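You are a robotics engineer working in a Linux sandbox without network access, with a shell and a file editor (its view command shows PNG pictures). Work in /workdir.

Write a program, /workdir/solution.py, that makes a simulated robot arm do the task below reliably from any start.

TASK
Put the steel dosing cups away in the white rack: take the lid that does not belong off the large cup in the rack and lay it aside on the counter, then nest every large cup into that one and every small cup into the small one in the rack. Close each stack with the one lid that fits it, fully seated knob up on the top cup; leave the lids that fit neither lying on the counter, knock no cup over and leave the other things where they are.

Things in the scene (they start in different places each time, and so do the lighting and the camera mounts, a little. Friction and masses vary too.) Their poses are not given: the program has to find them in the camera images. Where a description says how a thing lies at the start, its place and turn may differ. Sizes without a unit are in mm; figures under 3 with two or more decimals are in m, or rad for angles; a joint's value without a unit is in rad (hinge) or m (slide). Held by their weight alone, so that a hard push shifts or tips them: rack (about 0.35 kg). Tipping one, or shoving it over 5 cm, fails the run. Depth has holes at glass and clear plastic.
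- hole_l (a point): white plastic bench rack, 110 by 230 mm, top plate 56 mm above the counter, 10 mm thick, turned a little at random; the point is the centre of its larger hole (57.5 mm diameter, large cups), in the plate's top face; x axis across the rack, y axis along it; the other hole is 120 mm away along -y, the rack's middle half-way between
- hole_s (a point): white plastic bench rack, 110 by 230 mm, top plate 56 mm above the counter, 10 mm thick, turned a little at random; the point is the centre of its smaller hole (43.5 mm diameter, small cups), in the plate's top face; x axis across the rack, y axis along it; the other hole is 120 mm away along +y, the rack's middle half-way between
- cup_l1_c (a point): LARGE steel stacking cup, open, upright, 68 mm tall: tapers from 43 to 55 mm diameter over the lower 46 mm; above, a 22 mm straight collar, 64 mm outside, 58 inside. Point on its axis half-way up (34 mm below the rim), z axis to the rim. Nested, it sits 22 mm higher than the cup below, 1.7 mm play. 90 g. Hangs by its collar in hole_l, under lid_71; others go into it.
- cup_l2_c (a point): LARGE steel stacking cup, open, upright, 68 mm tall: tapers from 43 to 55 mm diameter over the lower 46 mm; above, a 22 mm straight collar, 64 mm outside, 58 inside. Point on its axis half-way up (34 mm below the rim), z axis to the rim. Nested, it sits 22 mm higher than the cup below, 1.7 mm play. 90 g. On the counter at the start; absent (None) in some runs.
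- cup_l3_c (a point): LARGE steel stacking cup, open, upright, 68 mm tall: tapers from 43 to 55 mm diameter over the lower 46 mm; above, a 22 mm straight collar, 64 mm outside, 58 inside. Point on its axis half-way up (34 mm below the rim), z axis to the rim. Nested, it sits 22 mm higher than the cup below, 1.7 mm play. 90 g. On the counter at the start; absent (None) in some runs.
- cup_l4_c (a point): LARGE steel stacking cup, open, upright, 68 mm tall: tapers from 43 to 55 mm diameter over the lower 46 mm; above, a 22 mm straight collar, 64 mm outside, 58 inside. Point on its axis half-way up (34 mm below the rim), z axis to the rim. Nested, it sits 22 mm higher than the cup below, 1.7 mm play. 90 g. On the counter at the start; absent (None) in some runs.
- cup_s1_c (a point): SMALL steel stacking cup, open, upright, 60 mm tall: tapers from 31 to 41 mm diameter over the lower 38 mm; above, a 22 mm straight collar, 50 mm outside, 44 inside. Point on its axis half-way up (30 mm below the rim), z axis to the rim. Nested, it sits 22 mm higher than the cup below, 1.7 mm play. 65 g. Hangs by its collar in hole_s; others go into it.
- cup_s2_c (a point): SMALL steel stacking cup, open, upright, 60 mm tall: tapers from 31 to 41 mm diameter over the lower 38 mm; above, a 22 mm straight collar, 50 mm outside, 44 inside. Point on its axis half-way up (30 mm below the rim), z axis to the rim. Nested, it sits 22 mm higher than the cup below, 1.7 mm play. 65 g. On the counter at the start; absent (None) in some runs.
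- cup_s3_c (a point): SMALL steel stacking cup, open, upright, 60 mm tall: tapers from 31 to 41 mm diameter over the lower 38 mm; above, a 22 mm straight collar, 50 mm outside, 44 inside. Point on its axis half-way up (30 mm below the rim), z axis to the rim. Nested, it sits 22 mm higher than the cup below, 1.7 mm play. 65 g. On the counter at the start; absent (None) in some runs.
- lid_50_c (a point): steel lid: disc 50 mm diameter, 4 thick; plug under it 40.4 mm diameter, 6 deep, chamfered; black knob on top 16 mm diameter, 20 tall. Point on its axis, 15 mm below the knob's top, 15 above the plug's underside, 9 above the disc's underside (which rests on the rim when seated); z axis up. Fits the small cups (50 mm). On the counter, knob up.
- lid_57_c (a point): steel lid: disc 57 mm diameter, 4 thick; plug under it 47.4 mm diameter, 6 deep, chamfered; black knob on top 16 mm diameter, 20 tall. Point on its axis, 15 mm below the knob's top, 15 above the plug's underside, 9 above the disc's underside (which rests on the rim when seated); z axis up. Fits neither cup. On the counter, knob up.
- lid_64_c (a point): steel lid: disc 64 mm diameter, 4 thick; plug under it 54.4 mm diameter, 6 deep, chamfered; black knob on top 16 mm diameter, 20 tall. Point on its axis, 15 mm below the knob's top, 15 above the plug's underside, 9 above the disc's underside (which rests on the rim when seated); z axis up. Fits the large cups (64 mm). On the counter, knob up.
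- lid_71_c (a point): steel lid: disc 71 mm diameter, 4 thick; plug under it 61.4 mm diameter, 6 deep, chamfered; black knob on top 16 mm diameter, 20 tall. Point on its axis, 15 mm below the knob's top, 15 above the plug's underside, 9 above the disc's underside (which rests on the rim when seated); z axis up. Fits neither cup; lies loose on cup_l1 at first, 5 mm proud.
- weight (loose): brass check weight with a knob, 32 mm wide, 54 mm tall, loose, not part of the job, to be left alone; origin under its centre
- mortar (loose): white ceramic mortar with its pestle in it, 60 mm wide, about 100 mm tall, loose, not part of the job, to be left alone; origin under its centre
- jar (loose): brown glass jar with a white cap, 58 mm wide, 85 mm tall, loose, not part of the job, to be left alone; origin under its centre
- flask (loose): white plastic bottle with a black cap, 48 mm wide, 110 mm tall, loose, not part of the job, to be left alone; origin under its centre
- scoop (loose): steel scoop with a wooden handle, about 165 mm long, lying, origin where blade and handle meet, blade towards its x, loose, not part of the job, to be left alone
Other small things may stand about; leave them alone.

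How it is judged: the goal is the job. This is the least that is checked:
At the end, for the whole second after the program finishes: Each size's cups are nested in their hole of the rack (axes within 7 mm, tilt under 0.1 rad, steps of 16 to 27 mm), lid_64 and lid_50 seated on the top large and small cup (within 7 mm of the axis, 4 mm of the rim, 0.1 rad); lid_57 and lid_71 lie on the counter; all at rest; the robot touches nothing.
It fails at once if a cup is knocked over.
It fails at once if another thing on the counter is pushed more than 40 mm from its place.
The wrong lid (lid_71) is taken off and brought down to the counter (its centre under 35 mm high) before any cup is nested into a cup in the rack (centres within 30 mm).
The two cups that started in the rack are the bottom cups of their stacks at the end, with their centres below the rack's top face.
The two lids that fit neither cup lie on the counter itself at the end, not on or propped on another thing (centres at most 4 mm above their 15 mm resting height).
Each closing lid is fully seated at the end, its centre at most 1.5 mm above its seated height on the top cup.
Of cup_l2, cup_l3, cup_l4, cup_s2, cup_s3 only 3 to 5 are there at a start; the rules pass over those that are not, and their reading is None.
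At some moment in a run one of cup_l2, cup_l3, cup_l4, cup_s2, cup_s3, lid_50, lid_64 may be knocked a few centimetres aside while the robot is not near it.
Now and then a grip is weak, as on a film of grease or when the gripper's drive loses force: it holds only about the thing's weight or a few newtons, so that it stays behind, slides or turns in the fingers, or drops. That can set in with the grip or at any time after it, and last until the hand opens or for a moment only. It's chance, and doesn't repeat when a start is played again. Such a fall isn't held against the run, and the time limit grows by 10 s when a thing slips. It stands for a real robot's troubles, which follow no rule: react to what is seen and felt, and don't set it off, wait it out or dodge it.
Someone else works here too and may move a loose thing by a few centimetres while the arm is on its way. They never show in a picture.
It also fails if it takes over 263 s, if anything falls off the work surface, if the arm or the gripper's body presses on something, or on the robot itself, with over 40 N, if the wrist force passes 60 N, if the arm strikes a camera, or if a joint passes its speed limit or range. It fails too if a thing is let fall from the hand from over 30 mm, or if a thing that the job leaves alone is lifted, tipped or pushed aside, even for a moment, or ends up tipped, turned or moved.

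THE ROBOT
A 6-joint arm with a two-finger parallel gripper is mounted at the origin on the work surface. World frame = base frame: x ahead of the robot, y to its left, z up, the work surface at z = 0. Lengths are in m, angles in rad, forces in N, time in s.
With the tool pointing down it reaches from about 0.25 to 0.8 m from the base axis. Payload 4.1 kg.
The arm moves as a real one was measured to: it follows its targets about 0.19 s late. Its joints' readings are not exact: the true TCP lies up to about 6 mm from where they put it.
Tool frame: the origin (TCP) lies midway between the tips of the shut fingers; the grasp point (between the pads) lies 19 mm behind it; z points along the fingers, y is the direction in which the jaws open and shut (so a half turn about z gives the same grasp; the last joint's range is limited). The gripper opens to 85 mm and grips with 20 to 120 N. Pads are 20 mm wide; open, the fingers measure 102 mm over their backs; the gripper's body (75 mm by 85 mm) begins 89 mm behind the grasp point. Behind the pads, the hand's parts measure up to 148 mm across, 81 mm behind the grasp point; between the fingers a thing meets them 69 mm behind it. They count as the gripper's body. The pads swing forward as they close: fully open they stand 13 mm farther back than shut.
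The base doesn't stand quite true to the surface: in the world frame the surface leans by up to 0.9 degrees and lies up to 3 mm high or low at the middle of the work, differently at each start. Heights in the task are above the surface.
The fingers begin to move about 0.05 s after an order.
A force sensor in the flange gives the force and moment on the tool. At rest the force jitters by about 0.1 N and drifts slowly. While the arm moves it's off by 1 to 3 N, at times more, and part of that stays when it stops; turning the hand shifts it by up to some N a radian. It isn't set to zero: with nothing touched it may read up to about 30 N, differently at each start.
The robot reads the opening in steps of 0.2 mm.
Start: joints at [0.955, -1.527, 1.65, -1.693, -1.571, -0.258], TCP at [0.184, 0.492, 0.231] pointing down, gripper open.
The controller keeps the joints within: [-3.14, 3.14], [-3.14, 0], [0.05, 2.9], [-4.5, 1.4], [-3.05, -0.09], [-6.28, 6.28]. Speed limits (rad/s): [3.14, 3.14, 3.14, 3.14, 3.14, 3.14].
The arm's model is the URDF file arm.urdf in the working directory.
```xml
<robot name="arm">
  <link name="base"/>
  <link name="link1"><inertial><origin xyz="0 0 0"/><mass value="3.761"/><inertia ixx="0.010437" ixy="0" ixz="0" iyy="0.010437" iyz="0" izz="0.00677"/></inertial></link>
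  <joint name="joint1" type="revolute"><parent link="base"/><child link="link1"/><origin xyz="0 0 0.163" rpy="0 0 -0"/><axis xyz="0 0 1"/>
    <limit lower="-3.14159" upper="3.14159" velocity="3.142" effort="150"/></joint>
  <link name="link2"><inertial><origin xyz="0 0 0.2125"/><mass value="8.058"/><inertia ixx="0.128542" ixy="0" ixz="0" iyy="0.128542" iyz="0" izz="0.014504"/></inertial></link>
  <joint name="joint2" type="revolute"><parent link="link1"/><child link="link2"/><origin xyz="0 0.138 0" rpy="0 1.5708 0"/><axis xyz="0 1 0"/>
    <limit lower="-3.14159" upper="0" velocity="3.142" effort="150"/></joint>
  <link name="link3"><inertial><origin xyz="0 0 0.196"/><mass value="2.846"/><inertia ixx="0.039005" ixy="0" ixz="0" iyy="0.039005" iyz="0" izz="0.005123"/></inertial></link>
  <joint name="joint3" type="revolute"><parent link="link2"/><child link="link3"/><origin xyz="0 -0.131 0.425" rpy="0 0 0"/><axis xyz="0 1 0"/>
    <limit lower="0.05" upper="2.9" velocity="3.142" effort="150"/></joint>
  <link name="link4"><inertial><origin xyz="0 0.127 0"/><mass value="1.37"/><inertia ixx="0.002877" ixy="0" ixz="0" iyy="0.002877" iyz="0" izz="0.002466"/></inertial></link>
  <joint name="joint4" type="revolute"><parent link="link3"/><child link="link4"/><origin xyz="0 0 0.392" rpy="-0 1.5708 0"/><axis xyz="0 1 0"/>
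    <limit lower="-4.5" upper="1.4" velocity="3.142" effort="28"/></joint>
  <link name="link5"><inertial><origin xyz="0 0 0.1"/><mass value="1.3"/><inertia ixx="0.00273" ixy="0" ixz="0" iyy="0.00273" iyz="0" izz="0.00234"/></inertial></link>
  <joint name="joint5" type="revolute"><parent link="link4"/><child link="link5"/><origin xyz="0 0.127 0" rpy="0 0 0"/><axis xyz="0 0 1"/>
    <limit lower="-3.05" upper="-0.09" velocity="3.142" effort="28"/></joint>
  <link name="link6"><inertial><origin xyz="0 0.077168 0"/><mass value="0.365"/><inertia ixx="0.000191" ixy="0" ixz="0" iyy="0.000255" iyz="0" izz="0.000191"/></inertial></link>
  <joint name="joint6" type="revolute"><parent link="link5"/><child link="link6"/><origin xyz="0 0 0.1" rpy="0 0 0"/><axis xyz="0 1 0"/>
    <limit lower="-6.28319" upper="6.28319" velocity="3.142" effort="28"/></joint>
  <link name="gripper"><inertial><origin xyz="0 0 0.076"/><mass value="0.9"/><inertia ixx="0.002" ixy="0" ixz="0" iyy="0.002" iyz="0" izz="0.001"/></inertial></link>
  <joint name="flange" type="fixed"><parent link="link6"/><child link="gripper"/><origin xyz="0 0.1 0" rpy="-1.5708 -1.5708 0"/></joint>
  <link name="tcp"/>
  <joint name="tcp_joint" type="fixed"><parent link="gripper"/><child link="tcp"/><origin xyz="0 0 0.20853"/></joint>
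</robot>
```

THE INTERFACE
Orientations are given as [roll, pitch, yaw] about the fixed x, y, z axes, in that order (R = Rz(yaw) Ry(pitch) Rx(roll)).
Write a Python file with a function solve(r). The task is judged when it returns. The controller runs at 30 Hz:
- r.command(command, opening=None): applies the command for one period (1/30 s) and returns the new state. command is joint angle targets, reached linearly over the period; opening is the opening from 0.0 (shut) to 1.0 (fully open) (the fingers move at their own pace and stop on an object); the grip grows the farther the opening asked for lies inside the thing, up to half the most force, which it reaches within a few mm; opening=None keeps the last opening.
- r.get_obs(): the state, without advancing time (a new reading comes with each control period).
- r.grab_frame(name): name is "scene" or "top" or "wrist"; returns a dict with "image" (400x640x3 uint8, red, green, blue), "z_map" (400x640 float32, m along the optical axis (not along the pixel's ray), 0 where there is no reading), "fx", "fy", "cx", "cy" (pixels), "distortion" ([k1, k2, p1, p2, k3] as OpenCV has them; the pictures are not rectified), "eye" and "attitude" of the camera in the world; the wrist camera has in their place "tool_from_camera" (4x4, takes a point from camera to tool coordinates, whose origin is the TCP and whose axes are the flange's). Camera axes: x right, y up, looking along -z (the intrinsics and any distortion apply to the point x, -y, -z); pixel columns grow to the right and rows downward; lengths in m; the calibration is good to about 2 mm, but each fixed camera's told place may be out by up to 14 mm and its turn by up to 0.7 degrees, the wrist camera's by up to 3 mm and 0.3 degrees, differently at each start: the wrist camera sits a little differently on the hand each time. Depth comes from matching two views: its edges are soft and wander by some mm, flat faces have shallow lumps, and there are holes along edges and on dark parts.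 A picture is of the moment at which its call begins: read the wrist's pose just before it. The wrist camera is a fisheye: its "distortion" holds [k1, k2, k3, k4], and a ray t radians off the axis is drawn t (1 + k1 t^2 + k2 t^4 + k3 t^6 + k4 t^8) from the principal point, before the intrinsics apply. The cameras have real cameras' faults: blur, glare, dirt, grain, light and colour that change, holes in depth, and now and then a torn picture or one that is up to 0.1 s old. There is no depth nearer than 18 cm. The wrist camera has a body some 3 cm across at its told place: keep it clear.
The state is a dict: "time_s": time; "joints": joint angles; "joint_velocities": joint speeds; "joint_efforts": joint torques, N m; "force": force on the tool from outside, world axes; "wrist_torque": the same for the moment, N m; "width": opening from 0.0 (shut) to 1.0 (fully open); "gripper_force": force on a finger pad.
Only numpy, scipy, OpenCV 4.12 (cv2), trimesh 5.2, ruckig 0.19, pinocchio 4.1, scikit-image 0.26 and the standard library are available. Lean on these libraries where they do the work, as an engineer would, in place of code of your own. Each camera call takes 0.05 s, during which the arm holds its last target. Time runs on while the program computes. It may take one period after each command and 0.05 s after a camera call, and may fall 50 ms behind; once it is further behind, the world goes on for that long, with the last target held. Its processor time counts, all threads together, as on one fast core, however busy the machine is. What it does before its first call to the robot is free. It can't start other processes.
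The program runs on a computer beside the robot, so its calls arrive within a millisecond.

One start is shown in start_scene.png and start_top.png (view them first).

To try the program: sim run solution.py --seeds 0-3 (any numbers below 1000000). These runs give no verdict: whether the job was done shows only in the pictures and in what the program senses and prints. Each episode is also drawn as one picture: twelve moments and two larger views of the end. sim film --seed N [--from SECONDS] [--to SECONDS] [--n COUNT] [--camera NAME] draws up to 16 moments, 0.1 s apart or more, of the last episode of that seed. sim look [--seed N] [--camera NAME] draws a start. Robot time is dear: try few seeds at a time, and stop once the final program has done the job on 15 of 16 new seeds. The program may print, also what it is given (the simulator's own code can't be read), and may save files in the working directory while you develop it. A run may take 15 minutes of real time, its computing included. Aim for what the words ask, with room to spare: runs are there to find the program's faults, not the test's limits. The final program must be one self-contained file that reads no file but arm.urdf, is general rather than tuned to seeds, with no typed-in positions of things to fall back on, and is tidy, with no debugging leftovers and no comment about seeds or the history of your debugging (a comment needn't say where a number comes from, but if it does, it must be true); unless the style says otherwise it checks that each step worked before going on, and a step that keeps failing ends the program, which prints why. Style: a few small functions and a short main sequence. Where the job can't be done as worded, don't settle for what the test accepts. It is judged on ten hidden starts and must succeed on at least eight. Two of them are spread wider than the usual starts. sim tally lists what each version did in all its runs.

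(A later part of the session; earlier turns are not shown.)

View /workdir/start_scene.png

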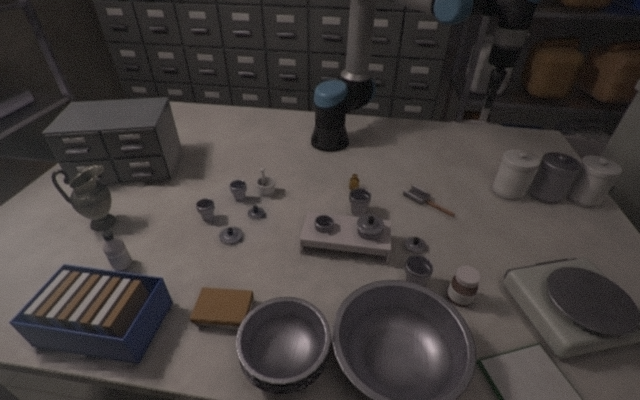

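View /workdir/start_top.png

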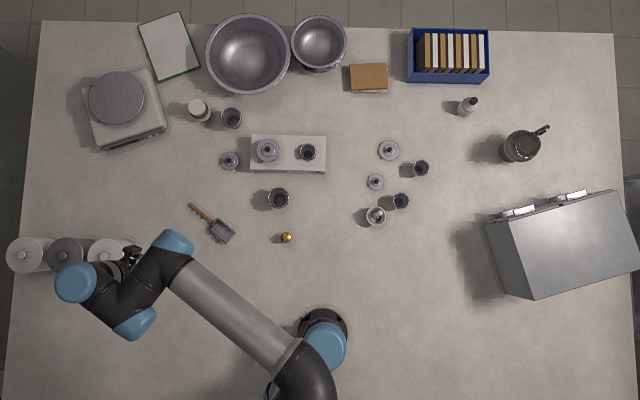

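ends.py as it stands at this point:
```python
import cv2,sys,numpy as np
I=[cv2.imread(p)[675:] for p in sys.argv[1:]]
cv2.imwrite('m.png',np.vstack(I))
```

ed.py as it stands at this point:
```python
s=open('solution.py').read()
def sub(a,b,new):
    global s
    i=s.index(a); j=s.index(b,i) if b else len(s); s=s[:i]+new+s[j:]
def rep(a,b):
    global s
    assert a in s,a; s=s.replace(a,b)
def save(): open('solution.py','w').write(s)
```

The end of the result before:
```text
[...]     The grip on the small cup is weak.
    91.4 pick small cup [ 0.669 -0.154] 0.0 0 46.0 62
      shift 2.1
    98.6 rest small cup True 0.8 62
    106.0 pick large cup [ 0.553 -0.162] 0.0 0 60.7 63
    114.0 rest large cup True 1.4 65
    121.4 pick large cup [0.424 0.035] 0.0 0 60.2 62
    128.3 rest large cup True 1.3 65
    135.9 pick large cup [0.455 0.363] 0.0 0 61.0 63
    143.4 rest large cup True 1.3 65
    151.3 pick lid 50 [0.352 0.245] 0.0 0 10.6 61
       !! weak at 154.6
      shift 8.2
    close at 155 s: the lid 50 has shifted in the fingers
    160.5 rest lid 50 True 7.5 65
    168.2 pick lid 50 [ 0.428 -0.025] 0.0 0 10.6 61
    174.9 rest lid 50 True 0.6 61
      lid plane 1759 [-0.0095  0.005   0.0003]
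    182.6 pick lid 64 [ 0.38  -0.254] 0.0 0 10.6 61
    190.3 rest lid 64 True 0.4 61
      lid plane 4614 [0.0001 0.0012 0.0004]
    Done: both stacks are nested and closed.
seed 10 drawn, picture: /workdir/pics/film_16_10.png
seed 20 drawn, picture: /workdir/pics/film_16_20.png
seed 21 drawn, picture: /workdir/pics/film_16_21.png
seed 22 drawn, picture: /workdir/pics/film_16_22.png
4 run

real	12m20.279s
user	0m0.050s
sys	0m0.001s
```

```bash
cd /workdir; python3 ends.py pics/film_16_*.png; cat solution.py
```

View /workdir/m.png

```text
"""Nest the dosing cups in the rack and close both stacks, guided by the wrist camera's depth.

Places are (x, y, h): a point of the counter and a height above it, in metres.
"""
from collections import namedtuple
from dataclasses import dataclass
from itertools import product

import cv2
import numpy as np
import pinocchio as pin
from scipy import ndimage
from scipy.optimize import least_squares

# edge: height of the rim, or of the disc's top face, above the thing's underside
# tip: height of the TCP above the underside when gripping; grip: width between the pads
Kind = namedtuple("Kind", "name is_lid radius edge tip grip")
LARGE = Kind("large cup", False, 0.032, 0.068, 0.044, 0.064)
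SMALL = Kind("small cup", False, 0.025, 0.060, 0.039, 0.050)
LID = {d: Kind(f"lid {d}", True, d / 2000, 0.010, 0.014, 0.016) for d in (50, 57, 64, 71)}
KINDS = [SMALL, LARGE, *LID.values()]
Sighting = namedtuple("Sighting", "kind xy base")  # base: height of the underside

PLATE, HOLE_GAP = 0.056, 0.120  # the rack's height and the distance between its holes
STEP = 0.022  # rise of a stack per cup
PLUG, PROUD = 0.006, 0.005  # depth of a lid's plug; how much too high the wrong lid sits
RIMS = PLATE + STEP * np.arange(1, 5)  # top rim of a stack of one to four cups
STROKE, RATE = 0.085, 30
GAPE = 0.020  # how much wider than a thing the fingers open
APPROACH = 0.025  # the last stretch of a descent, made slowly and by feel
HIGH = 0.23  # TCP height for overviews
GOOD_MATCH = 0.55
MOST_CUPS = 5  # on the counter at the start
CELL, CORNER, SHAPE = 0.002, np.array([0.12, -0.66]), (380, 660)
GRID = CORNER + CELL * (np.indices(SHAPE).transpose(1, 2, 0) + 0.5)


class StepFailed(Exception):
    pass


@dataclass
class Stack:
    cup: Kind
    lid: Kind
    xy: np.ndarray
    rim: float = RIMS[0]


def norm(v):
    return np.linalg.norm(v, axis=-1)


def hand_axes(yaw):
    """The tool's x and y axes, as columns, seen from above."""
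    return np.array([[np.cos(yaw), np.sin(yaw)], [np.sin(yaw), -np.cos(yaw)]])


def fit_plane(points, plane, tolerances):
    """Refine z = a x + b y + c on the points within ever smaller distances of it."""
    basis = np.c_[points[:, :2], np.ones(len(points))]
    for tolerance in tolerances:
        near = abs(points[:, 2] - basis @ plane) < tolerance
        if near.sum() < 100:
            raise StepFailed("too little of a flat face is seen")
        plane = np.linalg.lstsq(basis[near], points[near, 2], rcond=None)[0]
    return plane


class Robot:
    """The arm with its tool square to the counter, and what it has seen of the counter."""

    def __init__(self, r):
        self.r = r
        self.model = pin.buildModelFromUrdf("arm.urdf")
        self.data, self.tcp = self.model.createData(), self.model.getFrameId("tcp")
        self.q = np.array(r.get_obs()["joints"])
        self.plane = np.zeros(3)
        self.map = np.full(SHAPE, np.nan)
        self.seen = []  # sightings of things that may have to be picked up
        self.load = self.load_view = self.view = None
        frame = r.grab_frame("wrist")
        self.mount = frame["tool_from_camera"] @ np.diag([1, -1, -1, 1])
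        lens = np.array([[frame["fx"], 0, frame["cx"]], [0, frame["fy"], frame["cy"]], [0, 0, 1]])
        pixels = np.indices(frame["z_map"].shape, float)[::-1].reshape(2, -1).T[:, None].copy()
        rays = cv2.fisheye.undistortPoints(pixels, lens, frame["distortion"])[:, 0]
        self.rays = np.c_[rays, np.ones(len(rays))].reshape(*frame["z_map"].shape, 3)

    def pose(self, q=None):
        q = np.array(self.r.get_obs()["joints"]) if q is None else q
        pin.framesForwardKinematics(self.model, self.data, q)
        return self.data.oMf[self.tcp].homogeneous.copy()

    def slope(self):
        return pin.exp3(np.array([self.plane[1], -self.plane[0], 0]))

    def from_world(self, points):
        h = (points[..., 2] - points[..., :2] @ self.plane[:2] - self.plane[2])[..., None]
        return np.concatenate([points[..., :2] + h * self.plane[:2], h], axis=-1)

    def where(self, q=None):
        """The TCP's x, y, h, yaw and lean, as measured or at joint angles q."""
        pose = self.pose(q)
        _, lean, yaw = pin.rpy.matrixToRpy(self.slope().T @ pose[:3, :3])
        return np.r_[self.from_world(pose[:3, 3]), yaw, lean]

    def joints_for(self, goal):
        x, y, h, yaw, lean = goal
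        position = np.r_[x, y, self.plane @ [x, y, 1]] + h * np.r_[-self.plane[:2], 1]
        rotation = self.slope() @ pin.rpy.rpyToMatrix(np.pi, lean, yaw)
        q = self.q
        for _ in range(50):
            pose = self.pose(q)
            error = np.r_[position - pose[:3, 3], pin.log3(rotation @ pose[:3, :3].T)]
            if norm(error) < 1e-6:
                return q
            jacobian = pin.computeFrameJacobian(self.model, self.data, q, self.tcp, pin.LOCAL_WORLD_ALIGNED)
            step = np.linalg.solve(jacobian, error)
            q = q + step * min(1, 0.3 / norm(step))
            q = np.clip(q, self.model.lowerPositionLimit + 0.05, self.model.upperPositionLimit - 0.05)
        raise StepFailed(f"{goal[:3].round(3)} is out of reach")

    def hold(self, seconds, width=None):
        """Stay put, optionally setting the opening; returns the mean force at the end."""
        opening = None if width is None else min(1, width / STROKE)
        forces = [self.r.command(self.q, opening)["force"] for _ in range(round(seconds * RATE))]
        return np.mean(forces[-4:], axis=0)

    def move(self, xy=(None, None), h=None, yaw=None, lean=None, settle=0.45):
        """Move smoothly along a straight line, more gently with a load; what is not given stays as it is."""
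        start = self.where(self.q)
        goal = np.array([old if new is None else new for old, new in zip(start, (*xy, h, yaw, lean))])
        swing = abs(self.joints_for(goal) - self.q).max()
        pace = 2.4 if self.load else 2.0
        count = int(RATE * max(0.3, pace * np.sqrt(norm((goal - start)[:3])), swing, 0.9 * np.sqrt(swing)))
        for s in np.arange(1, count + 1) / count:
            self.q = self.joints_for(start + (goal - start) * s**3 * (10 - 15 * s + 6 * s * s))
            self.r.command(self.q)
            self.check_load()
        if settle:
            self.hold(settle)
            self.check_load()

    def lower(self, h, speed):
        """Go down to h; stop early and return True if the tool meets something."""
        rest = self.hold(0.15)[2]
        goal = self.where(self.q)
        for level in np.r_[np.arange(goal[2], h, -speed / RATE), [h] * 10]:
            goal[2] = level
            self.q = self.joints_for(goal)
            if self.r.command(self.q)["force"][2] - rest > 4:
                goal[2] = self.where()[2]
                self.q = self.joints_for(goal)
                self.hold(0.35)
                return True
        return False

    def holds_load(self):
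        return bool(self.load) and abs(self.r.get_obs()["width"] * STROKE - self.load.grip + 0.003) < 0.007

    def check_load(self):
        if self.load and not self.holds_load():
            raise StepFailed(f"the {self.load.name} is not in the fingers")

    def safe_height(self, a, b):
        """TCP height at which hand and load clear all that is on or near the way from a to b."""
        way = np.zeros(SHAPE, np.uint8)
        cv2.line(way, cell_of(a)[::-1].tolist(), cell_of(b)[::-1].tolist(), 1, round(0.18 / CELL))
        return np.nan_to_num(self.map[way > 0]).max() + 0.03 + (self.load.tip if self.load else 0)

    def travel(self, xy, h, yaw, lean=0, settle=0.45):
        """Go over the things on the counter to xy, ending at height h or as low as is safe."""
        here = self.where(self.q)
        safe, h = self.safe_height(here[:2], xy), max(h, self.safe_height(xy, xy))
        if here[2] < safe - 0.005:
            self.move(h=safe, settle=0.1)
        if h < safe - 0.005:
            self.move(xy, safe, yaw, lean, settle=0)
        self.move(xy, h, yaw, lean, settle)

    def snapshot(self):
        """The wrist camera's depth picture, NaN at holes and smeared edges, and its points in the tool frame."""
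        depth = self.r.grab_frame("wrist")["z_map"]
        points = (self.rays * depth[..., None]) @ self.mount[:3, :3].T + self.mount[:3, 3]
        depth = np.where(depth > 0, depth, np.nan)
        return np.where(np.hypot(*np.gradient(depth)) < 0.012 * depth, depth, np.nan), points

    def grip(self, kind):
        """Close on a thing and note how it sits in the fingers."""
        self.hold(0.45, kind.grip - 0.014)
        depth, points = self.snapshot()
        own = (norm(points[..., :2]) < kind.radius - 0.003) & (points[..., 2] < kind.tip + 0.003)
        self.load, self.load_view = kind, np.where(own, depth, np.nan)

    def grips_firmly(self):
        return self.r.get_obs()["gripper_force"] > 30

    def load_shift(self):
        """How far the load's surface, in the latest look, had moved since it was gripped."""
        return np.nanpercentile(abs(self.view - self.load_view), 80)

    def release(self):
        """Let go, and rise until the fingers are clear of the thing."""
        self.hold(0.4, self.load.grip + GAPE)
        self.load = None
        self.move(h=self.where()[2] + 0.055, settle=0.1)

    def look(self, xy, h, yaw=0):
        """Places and heights seen from straight above xy; also refreshes the counter's plane and the map there."""
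        self.travel(xy - hand_axes(yaw) @ self.mount[:2, 3], h, yaw)
        pose = self.pose()
        self.view, points = self.snapshot()
        blind, _ = ndimage.label(points[..., 2] < 0.02 + (self.load.tip if self.load else 0))
        hand = ndimage.maximum_filter(np.isin(blind, blind[-1]) & (blind > 0), 17)
        points = points[np.isfinite(self.view) & ~hand] @ pose[:3, :3].T + pose[:3, 3]
        self.plane = fit_plane(points[::15], self.plane, (0.02, 0.008, 0.004, 0.002, 0.002))
        points = self.from_world(points)
        heights = height_map(points)
        fresh = norm(GRID - xy) < np.where(np.isfinite(heights), 0.12, 0.05)
        self.map[fresh] = heights[fresh]
        return points, heights


def cell_of(xy):
    return np.floor((xy - CORNER) / CELL).astype(int)


def height_map(points):
    cells = cell_of(points[:, :2])
    inside = ((cells >= 0) & (cells < SHAPE)).all(axis=1)
    heights = np.full(SHAPE, np.nan)
    np.fmax.at(heights, tuple(cells[inside].T), points[inside, 2])
    return heights


def match(heights, kind, base):
    """Score each cell, up to 1, as the axis of such a thing with its underside at height base.

    Something taller may hide part of the thing, but may not surround it.
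    """
    r = CELL * np.hypot(*np.mgrid[-22:23, -22:23])
    rise = heights - base - kind.edge
    taller = rise > (0.028 if kind.is_lid else 0.012)
    rise[taller] = np.nan

    def share(mask, inner, outer, among=np.isfinite(rise)):
        ring = np.float32((r >= inner) & (r < outer))
        count, total = (cv2.filter2D(np.float32(m), -1, ring) for m in (mask, among))
        return count / np.maximum(total, 0.6 * ring.sum())

    edge = kind.radius
    walled = 2 * np.maximum(share(taller, edge + 0.003, edge + 0.008, np.isfinite(heights)) - 0.45, 0)
    if kind.is_lid:
        disc = abs(rise) < 0.005
        outline = share(disc, edge - 0.005, edge) - share(disc, edge + 0.002, edge + 0.006)
        return outline - share(abs(rise) > 0.005, 0.013, 0.020) - share(rise < 0.008, 0, 0.005) - walled
    rim = abs(rise + 0.003) < 0.007
    outline = share(rim, edge - 0.004, edge) - share(rim, edge + 0.004, edge + 0.008)
    return outline - 3 * share(rise > -0.012, 0, edge - 0.010) - walled


def detect(views, kinds, base):
    """Sightings in some height maps, best first; where kinds compete for a spot, the best match wins."""
    scores = np.array([np.max([match(heights, kind, base) for heights in views], axis=0) for kind in kinds])
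    peaks = (scores == ndimage.maximum_filter(scores.max(axis=0), 21)) & (scores > GOOD_MATCH)
    return [Sighting(kinds[k], GRID[i, j], base) for k, i, j in np.argwhere(peaks)[np.argsort(-scores[peaks])]]


def fit_edge(points, kind, xy, base):
    """Centre of the rim's or disc's outer edge near xy."""
    points = points[abs(points[:, 2] - base - kind.edge - 0.002) < 0.007, :2]
    points = points[norm(points - xy) < kind.radius + 0.006] - xy
    sectors = np.floor(np.arctan2(points[:, 1], points[:, 0]) * 36 / np.pi)
    edge = np.array([max(points[sectors == s], key=lambda p: p @ p) for s in np.unique(sectors)])
    if len(edge) < 36:
        raise StepFailed(f"too little of the {kind.name} is seen")
    fit = least_squares(lambda c: norm(edge - c[:2]) - c[2], [0, 0, kind.radius], loss="cauchy", f_scale=0.0015)
    return xy + fit.x[:2]


def survey(bot):
    """Map the whole work area and list the cups and lids on the counter; returns the single views."""
    bot.move(h=HIGH, settle=0.2)
    bot.hold(0.1, STROKE)
    columns = np.copysign(1, bot.where()[1]) * np.array([0.36, 0.12, -0.12, -0.36])
    stops = np.array([(x, y) for x, side in ((0.38, 1), (0.55, -1), (0.72, 1)) for y in side * columns])
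    views = [bot.look(xy, HIGH)[1] for xy in stops]
    bot.map = np.ma.median(np.ma.masked_invalid(views), axis=0).filled(np.nan)
    bot.seen = detect(views, KINDS, 0)
    print(f"{bot.r.get_obs()['time_s']:.1f} survey",[(k.name,*xy.round(2).tolist()) for k,xy,_ in bot.seen]) #DBG
    return views


def recall(bot, kind):
    """Take a sighting of such a thing off the list, if there is one."""
    for i, thing in enumerate(bot.seen):
        if thing.kind == kind:
            return bot.seen.pop(i)


def find_lid(bot, kind):
    """A sighting of the lid; if it has gone astray, search the counter and then the rack."""
    if thing := recall(bot, kind):
        return thing
    views = survey(bot)
    if thing := recall(bot, kind):
        return thing
    for base in (PLATE, *(RIMS - PLUG / 2)):
        if things := detect(views, [kind], base):
            return things[0]
    raise StepFailed(f"{kind.name} is nowhere to be seen knob up")


def locate(bot, kind, xy, base, yaw=0):
    """The exact centre of a thing last seen at xy, following it if it has moved."""
    h = base + kind.edge + 0.09
    for _ in range(4):
        points, heights = bot.look(xy, h, yaw)
        seen = detect([heights], KINDS if base == 0 else [kind], base)
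        near = [thing.xy for thing in seen if thing.kind == kind and norm(thing.xy - xy) < 0.1]
        if near:
            aim, xy = xy, min(near, key=lambda p: norm(p - xy))
            if norm(xy - aim) < 0.008:
                return fit_edge(points, kind, xy, base)
        elif h == HIGH:
            break
        h = base + kind.edge + 0.09 if near else HIGH
    raise StepFailed(f"the {kind.name} is no longer where it was")


def hand_angles(bot, kind, xy, base):
    """Yaw and lean that leave the open hand room beside the neighbours; it leans only if it must."""
    distance, rise = norm(GRID - xy), ndimage.median_filter(np.nan_to_num(bot.map), 3) - base - kind.tip
    others = ((distance > kind.radius + 0.006) | (rise > 0.035)) & (distance < 0.18) & (rise > -0.007)
    offsets, rise = GRID[others] - xy, rise[others]
    half_depth = np.interp(rise, [0.025, 0.04, 0.078, 0.088, 0.15, 0.16], [0.012, 0.02, 0.02, 0.038, 0.038, 0.09])
    half_width = (kind.grip + GAPE) / 2 + np.interp(rise, [0, 0.045, 0.1], [0.009, 0.028, 0.04])

    def room(yaw, lean):
        u, v = (offsets @ hand_axes(yaw)).T
        gaps = np.c_[abs(u - rise * np.tan(lean)) - half_depth, abs(v) - half_width]
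        return norm(np.maximum(gaps, 0)).min(initial=0.02)

    for leans, least in (([0], 0.005), ([0] if base > 0 else [0, -0.35, 0.35], 0.002)):
        choices = product(np.radians(np.arange(-90, 91, 10)), leans)
        best = max(choices, key=lambda angles: room(*angles) - 0.002 * np.abs(angles).sum())
        if room(*best) > least:
            return best
    raise StepFailed(f"there is no room for the fingers around the {kind.name}")


def free_patch(bot, xy, within):
    """A roomy spot on the counter near xy."""
    taken = ndimage.median_filter((bot.map > 0.005) | ndimage.binary_erosion(np.isnan(bot.map), iterations=4), 3)
    distance = norm(GRID - xy)
    score = np.minimum(CELL * ndimage.distance_transform_edt(~taken), 0.085) - 0.05 * distance
    handy = (distance < within) & (GRID[..., 0] > 0.3) & (norm(GRID) > 0.34) & (norm(GRID) < max(0.72, norm(xy)))
    return GRID[handy][score[handy].argmax()]


def calibrate(bot, stack):
    """Correct the camera's offset on the hand: it reverses when the hand is turned half round."""
    a, b = (locate(bot, stack.cup, stack.xy, stack.rim - stack.cup.edge, yaw) for yaw in (-np.pi / 2, np.pi / 2))
    if norm(b - a) > 0.014:
        raise StepFailed("two views of the rack disagree")
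    bot.mount[:2, 3] -= (b - a) / 2 @ hand_axes(np.pi / 2)
    print('cal',(b-a)*500) #DBG


def reach_for(bot, kind, xy, base):
    """Grip a cup by its collar or a lid by its knob; returns whether it can go straight up and away."""
    yaw, lean = hand_angles(bot, kind, xy, base)
    h = base + kind.tip + 0.01 * abs(lean)
    bot.hold(0.1, kind.grip + GAPE)
    bot.travel(xy, bot.where()[2], yaw, lean, settle=0)
    bot.move(h=h + APPROACH, settle=0.25)
    if bot.lower(h, 0.03):
        raise StepFailed(f"the fingers met something on the way down to the {kind.name}")
    bot.grip(kind)
    print(f"{bot.r.get_obs()['time_s']:.1f} pick",kind.name,xy.round(3),round(yaw,2),lean,round(bot.r.get_obs()['width']*85,1),round(bot.r.get_obs()['gripper_force'])) #DBG
    own = norm(GRID - xy) < kind.radius + 0.005
    overhang = own & (bot.map > base + kind.tip + 0.035)
    bot.map[own & ~overhang] = base
    return base > 0 or (lean == 0 and overhang.sum() < 5)


def pick(bot, thing):
    """Lift a thing clear. One that is hemmed in is first drawn into the open; a weak grip is taken anew."""
    kind, xy, base = thing
    for _ in range(4):
        xy = locate(bot, kind, xy, base)
        is_free = reach_for(bot, kind, xy, base)
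        h = bot.where(bot.q)[2]
        if not is_free:
            print(f"Drawing the {kind.name} into the open.")
            bot.move(h=h + 0.003, settle=0.2)
            xy = free_patch(bot, xy, 0.05)
            bot.move(xy)
        else:
            if bot.grips_firmly():
                bot.move(h=h + 0.012, settle=0.25)
                if bot.grips_firmly():
                    return
            print(f"The grip on the {kind.name} is weak.")
        bot.lower(h, 0.014)
        bot.release()
    raise StepFailed(f"no good grip on the {kind.name}")


def set_down(bot, xy, base):
    """Lower the load at xy until it rests, its underside due at height base, and let go."""
    kind = bot.load
    seat = base + kind.tip
    bot.move(xy, settle=0.1)
    bot.move(h=seat + APPROACH, settle=0.25)
    felt = bot.lower(seat - 0.004, 0.014)
    print(f"{bot.r.get_obs()['time_s']:.1f} rest",kind.name,felt,round((bot.where()[2]-seat)*1e3,1),round(bot.r.get_obs()['gripper_force'])) #DBG
    bot.release()
    bot.map[norm(GRID - xy) < kind.radius] = seat + 0.025


def lay_aside(bot):
    """Put the load down on a free patch of counter nearby and check that it is there."""
    kind = bot.load
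    xy = free_patch(bot, bot.where()[:2], 0.35)
    _, heights = bot.look(xy, 0.15)
    if (heights[norm(GRID - xy) < kind.radius + 0.02] > 0.006).sum() > 10:
        raise StepFailed("the patch of counter is not free")
    set_down(bot, xy, 0)
    bot.seen.insert(0, Sighting(kind, locate(bot, kind, xy, 0), 0))


def read_stack(bot, stack):
    """Measure the centre and the height of the stack's top rim."""
    for _ in range(3):
        points, heights = bot.look(stack.xy, stack.rim + 0.06)
        near = norm(GRID - stack.xy) < 0.05
        scores = {rim: match(heights, stack.cup, rim - stack.cup.edge)[near] for rim in RIMS}
        rim = max(scores, key=lambda rim: scores[rim].max())
        if scores[rim].max() > GOOD_MATCH:
            aim, stack.xy, stack.rim = stack.xy, GRID[near][scores[rim].argmax()], rim
            if norm(stack.xy - aim) < 0.008:
                stack.xy = fit_edge(points, stack.cup, stack.xy, rim - stack.cup.edge)
                print('  stack',round(rim,3),((stack.xy-aim)*1e3).round(1),scores[rim].max().round(2)) #DBG
                return
    raise StepFailed(f"the top {stack.cup.name} in the rack does not sit level and open")


def put_on(bot, stack, depth):
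    """Set the load on a stack, where its underside goes this deep below the top rim."""
    read_stack(bot, stack)
    print('  shift',round(bot.load_shift()*1e3,1)) #DBG
    if not bot.load_shift() < 0.003:
        raise StepFailed(f"the {bot.load.name} has shifted in the fingers")
    set_down(bot, stack.xy, stack.rim - depth)


def nest(bot, stack, cup):
    pick(bot, cup)
    put_on(bot, stack, stack.cup.edge - STEP)
    before = stack.rim
    read_stack(bot, stack)
    if stack.rim <= before:
        raise StepFailed(f"the {stack.cup.name} is not on its stack")


def is_closed(bot, stack):
    """Whether the lid's disc lies level on the stack's rim."""
    points, _ = bot.look(stack.xy, stack.rim + 0.07)
    points = points - [*stack.xy, stack.rim - PLUG + stack.lid.edge]
    r = norm(points[:, :2])
    disc = points[(r > 0.013) & (r < stack.lid.radius - 0.005) & (abs(points[:, 2]) < 0.01)]
    if len(disc) < 300:
        return False
    plane = fit_plane(disc, np.zeros(3), (0.01, 0.003))
    print('  lid plane',len(disc),plane.round(4)) #DBG
    return norm(plane[:2]) < 0.04 and abs(plane[2]) < 0.0015


def close(bot, stack):
    pick(bot, find_lid(bot, stack.lid))
    put_on(bot, stack, PLUG)
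    if not is_closed(bot, stack):
        bot.seen.insert(0, Sighting(stack.lid, stack.xy, stack.rim - PLUG / 2))
        raise StepFailed(f"the {stack.lid.name} is not fully seated")


def uncover(bot):
    """Bring the wrong lid down to the counter."""
    lid = find_lid(bot, LID[71])
    if lid.base > 0:
        pick(bot, lid)
        lay_aside(bot)
    else:
        locate(bot, *lid)


def nest_all(bot, stacks):
    """Nest cups until all that can exist are in the rack, or a fresh survey shows none left."""
    for _ in range(4):
        for stack in stacks:
            while cup := recall(bot, stack.cup):
                nest(bot, stack, cup)
        if sum(round((stack.rim - RIMS[0]) / STEP) for stack in stacks) == MOST_CUPS:
            return
        survey(bot)
        if all(thing.kind.is_lid for thing in bot.seen):
            return
    raise StepFailed("cups remain on the counter")


def free_hand(bot):
    """Put down what is still held, or note where it left the fingers."""
    if bot.holds_load():
        lay_aside(bot)
    elif bot.load:
        bot.seen.insert(0, Sighting(bot.load, bot.where()[:2], 0))
        bot.release()


def insist(step, bot, *args):
    """Run a step, freeing the hand and trying again when it fails."""
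    for _ in range(6):
        try:
            free_hand(bot)
            return step(bot, *args)
        except StepFailed as trouble:
            print(f"{step.__name__} at {bot.r.get_obs()['time_s']:.0f} s: {trouble}")
    raise StepFailed(f"{step.__name__} keeps failing")


def find_stacks(bot):
    """Find the rack's small cup, and its large cup by the wrong lid on it."""
    views = survey(bot)
    cups, lids = detect(views, [SMALL], RIMS[0] - SMALL.edge), detect(views, [LID[71]], RIMS[0] - PLUG + PROUD)
    for cup, lid in product(cups, lids):
        if abs(norm(cup.xy - lid.xy) - HOLE_GAP) < 0.012:
            bot.seen.insert(0, lid)
            return Stack(SMALL, LID[50], cup.xy), Stack(LARGE, LID[64], lid.xy)
    raise StepFailed("the rack's cups are not to be seen")


def solve(r):
    bot = Robot(r)
    try:
        stacks = insist(find_stacks, bot)
        insist(calibrate, bot, stacks[0])
        insist(uncover, bot)
        insist(nest_all, bot, stacks)
        for stack in stacks:
            insist(close, bot, stack)
        print("Done: both stacks are nested and closed.")
    except StepFailed as trouble:
        print(f"Stopped: {trouble}.")
```

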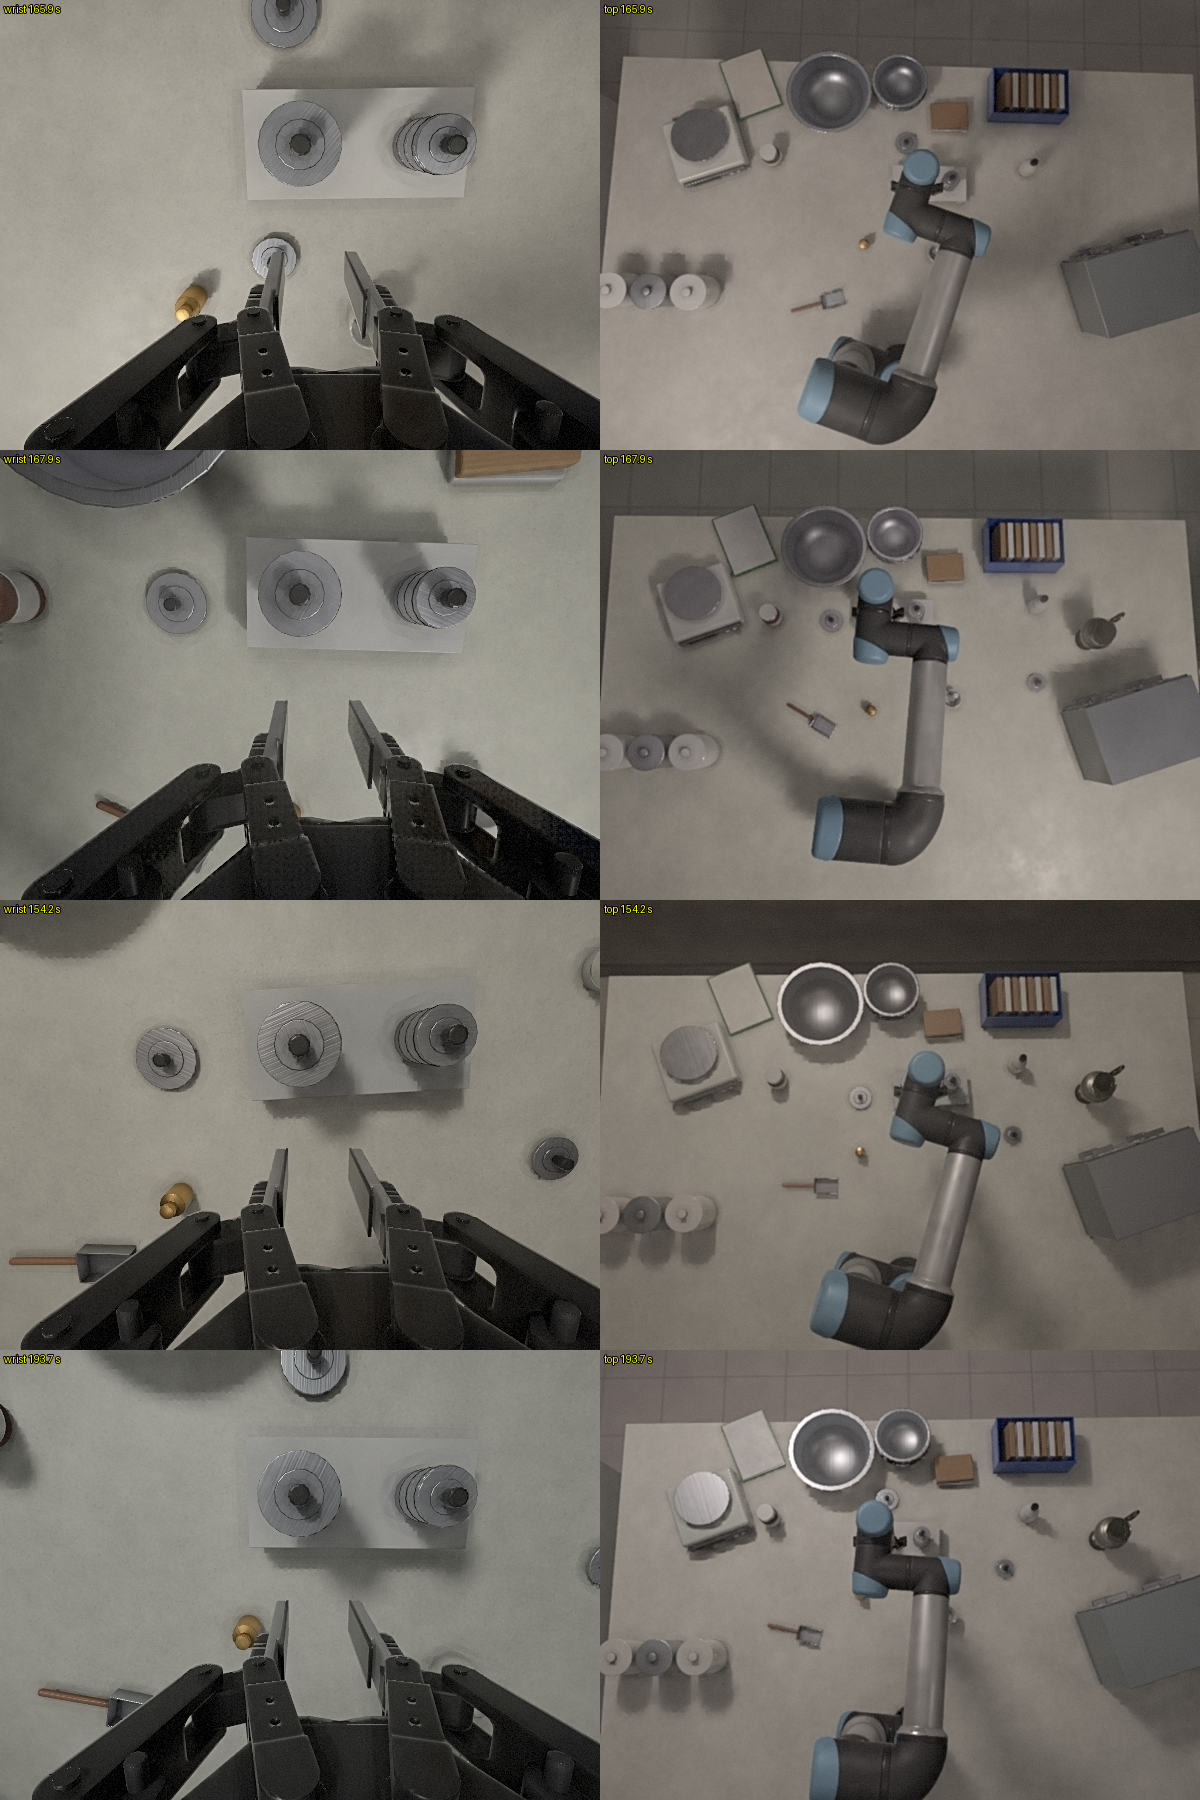

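```bash
cd /workdir; sed -i '/#DBG/d' solution.py; python3 - <<'E'
from ed import *
rep("    felt = bot.lower","    bot.lower")
rep("class StepFailed(Exception):\n    pass",'class StepFailed(Exception):\n    """A step did not have the effect it should have had."""')
rep('''    rim: float = RIMS[0]
''','''    expected: int  # at least this many cups were on the counter
    rim: float = RIMS[0]

    @property
    def added(self):
        return round((self.rim - RIMS[0]) / STEP)
''')
rep("        self.load = self.load_view = self.view = None\n","        self.dropped = set()  # kinds that have slipped out of the fingers\n        self.load = None  # the kind being held\n        self.load_view = self.view = None  # depth pictures: of the load when gripped, and the latest\n")
rep("sum(round((stack.rim - RIMS[0]) / STEP) for stack in stacks)","sum(stack.added for stack in stacks)")
rep("    elif bot.load:\n","    elif bot.load:\n        bot.dropped.add(bot.load)\n")
rep("def free_hand(",'''def check_count(bot, stack):
    """Make sure that a cup which slipped out of the fingers has not gone missing."""
    if stack.cup in bot.dropped:
        insist(read_stack, bot, stack)
        if stack.added < stack.expected:
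            raise StepFailed(f"a {stack.cup.name} slipped out and is nowhere to be seen upright")


def free_hand(''')
rep("def find_stacks(",'''def count_seen(bot, kind):
    """How many such things there are at least: close sightings may be one thing that was moved."""
    spots = [thing.xy for thing in bot.seen if thing.kind == kind]
    return sum(all(norm(xy - other) > STRAY for other in spots[:i]) for i, xy in enumerate(spots))


def find_stacks(''')
rep("norm(thing.xy - xy) < 0.1]","norm(thing.xy - xy) < STRAY]")
rep("GOOD_MATCH = 0.55","STRAY = 0.10  # how far from its last place a moved thing is looked for\nGOOD_MATCH = 0.55")
rep("return Stack(SMALL, LID[50], cup.xy), Stack(LARGE, LID[64], lid.xy)","return (Stack(SMALL, LID[50], cup.xy, count_seen(bot, SMALL)),\n                    Stack(LARGE, LID[64], lid.xy, count_seen(bot, LARGE)))")
rep('''            insist(close, bot, stack)
        print("Done: both stacks are nested and closed.")''','''            check_count(bot, stack)
            insist(close, bot, stack)
            print(f"{stack.added} {stack.cup.name}(s) nested and {stack.lid.name} seated.")''')
rep('"""The arm with its tool square to the counter, and what it has seen of the counter."""','"""The arm, its hand and its wrist camera, and what they have found out about the counter."""')
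rep("self.plane = np.zeros(3)","self.plane = np.zeros(3)  # the counter in the world, z = a x + b y + c, from the latest look")
rep("self.map = np.full(SHAPE, np.nan)","self.map = np.full(SHAPE, np.nan)  # heights over GRID")
rep("def height_map(points):\n",'def height_map(points):\n    """The highest point in each cell of GRID; NaN where there is none."""\n')
rep("def nest(bot, stack, cup):\n",'def nest(bot, stack, cup):\n    """Put a cup into its stack and check that the stack has grown."""\n')
rep("def close(bot, stack):\n",'def close(bot, stack):\n    """Put the fitting lid on a stack and check that it is seated."""\n')
rep("def cell_of(","# Finding things in depth\n\ndef cell_of(");rep("def survey(","# Looking\n\ndef survey(");rep("def hand_angles(","# Handling\n\ndef hand_angles(");rep("def nest(","# The job\n\ndef nest(")
import ed
def cut(a,b):
    i=ed.s.index(a);j=ed.s.index(b,i);t=ed.s[i:j];ed.s=ed.s[:i]+ed.s[j:];return t
t=cut("def count_seen","def solve")+cut("def calibrate","def reach_for")+cut("def read_stack","def put_on")+cut("def is_closed","def close(")
rep("# Handling\n",t+"# Handling\n")
t=cut("def uncover","def nest_all");rep("def nest(",t+"def nest(")
t=cut("def close(","def nest_all");rep("def free_hand(",t+"def free_hand(")
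save()
E
cat > inj.py <<'E'

_sd=set_down; _done=set()
def set_down(bot,xy,base):
    k=bot.load
    if k.is_lid and base>0 and k not in _done:
        _done.add(k); xy=xy+([.006,0] if k==LID[50] else [0,.0045]); print('inject offset',k.name)
    _sd(bot,xy,base)
_pk=pick
def pick(bot,t):
    _pk(bot,t); print(round(bot.r.get_obs()['time_s'],1),'picked',t)
    if t.kind in (SMALL,LID[71]) and (t.kind,1) not in _done:
        _done.add((t.kind,1)); print('inject loss'); k=bot.load; bot.hold(.4,k.grip+.02); bot.load=None; bot.move(h=bot.where()[2]+.04); bot.hold(.4,k.grip-.014); bot.load=k
E
cat solution.py inj.py hook.py > dev.py; time sim run dev.py --seeds 4
```

```text
seed 4: ran (233.23 s, 32.03 s of it while the program computed)
  peaks (forces smoothed over 0.04 s; joint_speed as a share of its limit): {'wrist_N': 18.34, 'joint_speed': 0.59}
  printed:
    d/r237915
    38.0 picked Sighting(kind=Kind(name='lid 71', is_lid=True, radius=0.0355, edge=0.01, tip=0.014, grip=0.016), xy=array([ 0.551, -0.003]), base=np.float64(0.077))
    inject loss
    uncover at 40 s: the lid 71 is not in the fingers
    uncover at 44 s: the lid 71 is no longer where it was
    77.3 picked Sighting(kind=Kind(name='lid 71', is_lid=True, radius=0.0355, edge=0.01, tip=0.014, grip=0.016), xy=array([ 0.553, -0.003]), base=np.float64(0.075))
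    92.1 picked Sighting(kind=Kind(name='small cup', is_lid=False, radius=0.025, edge=0.06, tip=0.039, grip=0.05), xy=array([0.447, 0.113]), base=0)
    inject loss
    nest_all at 94 s: the small cup is not in the fingers
    100.2 picked Sighting(kind=Kind(name='small cup', is_lid=False, radius=0.025, edge=0.06, tip=0.039, grip=0.05), xy=array([0.44522796, 0.1123797 ]), base=0)
       !! weak at 114.6
    The grip on the small cup is weak.
       !! weak at 122.2
    122.7 picked Sighting(kind=Kind(name='small cup', is_lid=False, radius=0.025, edge=0.06, tip=0.039, grip=0.05), xy=array([ 0.553, -0.355]), base=0)
    nest_all at 126 s: the small cup has shifted in the fingers
    138.9 picked Sighting(kind=Kind(name='small cup', is_lid=False, radius=0.025, edge=0.06, tip=0.039, grip=0.05), xy=array([ 0.60299995, -0.26946043]), base=0)
    154.2 picked Sighting(kind=Kind(name='large cup', is_lid=False, radius=0.032, edge=0.068, tip=0.044, grip=0.064), xy=array([0.455, 0.373]), base=0)
    196.4 picked Sighting(kind=Kind(name='lid 50', is_lid=True, radius=0.025, edge=0.01, tip=0.014, grip=0.016), xy=array([ 0.389, -0.247]), base=0)
    inject offset lid 50
    close at 204 s: the lid 50 is not fully seated
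    209.2 picked Sighting(kind=Kind(name='lid 50', is_lid=True, radius=0.025, edge=0.01, tip=0.014, grip=0.016), xy=array([ 0.55928488, -0.12472559]), base=np.float64(0.119))
    2 small cup(s) nested and lid 50 seated.
    222.5 picked Sighting(kind=Kind(name='lid 64', is_lid=True, radius=0.032, edge=0.01, tip=0.014, grip=0.016), xy=array([ 0.489, -0.241]), base=0)
    inject offset lid 64
    1 large cup(s) nested and lid 64 seated.
seed 4 drawn, picture: /workdir/pics/film_17_4.png
1 run

real	14m35.902s
user	0m0.046s
sys	0m0.004s
```

```bash
cd /workdir; python3 - <<'E'
from ed import *
rep("        heights = height_map(points)\n","        heights = height_map(points[norm(points[:, :2] - xy) < 0.28])\n")
rep('''    rise = heights - base - kind.edge
''','''    score = np.zeros(SHAPE)
    window = ndimage.find_objects(np.uint8(np.isfinite(heights)))[0]
    rise = heights[window] - base - kind.edge
''')
rep("edge + 0.008, np.isfinite(heights))","edge + 0.008, np.isfinite(heights[window]))")
sub("        return outline - share(abs(rise)","def detect",'''        score[window] = outline - share(abs(rise) > 0.005, 0.013, 0.020) - share(rise < 0.008, 0, 0.005) - walled
    else:
        rim = abs(rise + 0.003) < 0.007
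        outline = share(rim, edge - 0.004, edge) - share(rim, edge + 0.004, edge + 0.008)
        score[window] = outline - 3 * share(rise > -0.012, 0, edge - 0.010) - walled
    return score


''')
rep("        self.load = None  # the kind being held\n","        self.load = self.origin = None  # the kind being held, and the sighting it was gripped at\n")
rep("    bot.grip(kind)\n","    bot.grip(kind)\n    bot.origin = Sighting(kind, xy, base)\n")
rep("        bot.seen.insert(0, Sighting(bot.load, bot.where()[:2], 0))\n","        xy = bot.where()[:2]\n        bot.seen.insert(0, bot.origin if norm(xy - bot.origin.xy) < 0.02 else Sighting(bot.load, xy, 0))\n")
save()
E
awk 'length>120' solution.py; time sim run solution.py --seeds 100-103
```

```text
seed 100: ran (144.62 s, 6.2 s of it while the program computed)
  peaks (forces smoothed over 0.04 s; joint_speed as a share of its limit): {'wrist_N': 22.8, 'joint_speed': 0.59}; upsets: ['lid_64 knocked at 7.6 s']
  printed:
    The grip on the lid 71 is weak.
    2 small cup(s) nested and lid 50 seated.
    1 large cup(s) nested and lid 64 seated.
seed 101: ran (153.06 s, 6.39 s of it while the program computed)
  peaks (forces smoothed over 0.04 s; joint_speed as a share of its limit): {'wrist_N': 22.43, 'joint_speed': 0.59}; upsets: ['cup_l3 knocked at 28.5 s']
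  printed:
    1 small cup(s) nested and lid 50 seated.
    3 large cup(s) nested and lid 64 seated.
seed 102: ran (155.16 s, 4.88 s of it while the program computed)
  peaks (forces smoothed over 0.04 s; joint_speed as a share of its limit): {'wrist_N': 21.41, 'joint_speed': 0.59}; upsets: ['cup_l2 was moved 26 mm at 1.4 s', 'cup_s2 knocked at 10.1 s']
  printed:
    The grip on the large cup is weak.
    The grip on the large cup is weak.
    2 small cup(s) nested and lid 50 seated.
    3 large cup(s) nested and lid 64 seated.
seed 103: stopped at 263.01 s: out of time (263.01 s, 16.08 s of it while the program computed)
  peaks (forces smoothed over 0.04 s; joint_speed as a share of its limit): {'wrist_N': 25.45, 'joint_speed': 0.59}; upsets: ['cup_l2 was moved 18 mm at 2.4 s', 'cup_s2 knocked at 21.9 s']
  printed:
    The grip on the small cup is weak.
    The grip on the small cup is weak.
    The grip on the small cup is weak.
    nest_all at 151 s: the small cup is no longer where it was
    nest_all at 175 s: the small cup is no longer where it was
    nest_all at 198 s: the small cup is no longer where it was
    nest_all at 222 s: the small cup is no longer where it was
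    nest_all at 246 s: the small cup is no longer where it was
seed 100 drawn, picture: /workdir/pics/film_21_100.png
seed 101 drawn, picture: /workdir/pics/film_21_101.png
seed 102 drawn, picture: /workdir/pics/film_21_102.png
seed 103 drawn, picture: /workdir/pics/film_21_103.png
4 run

real	19m16.499s
user	0m0.049s
sys	0m0.011s
```

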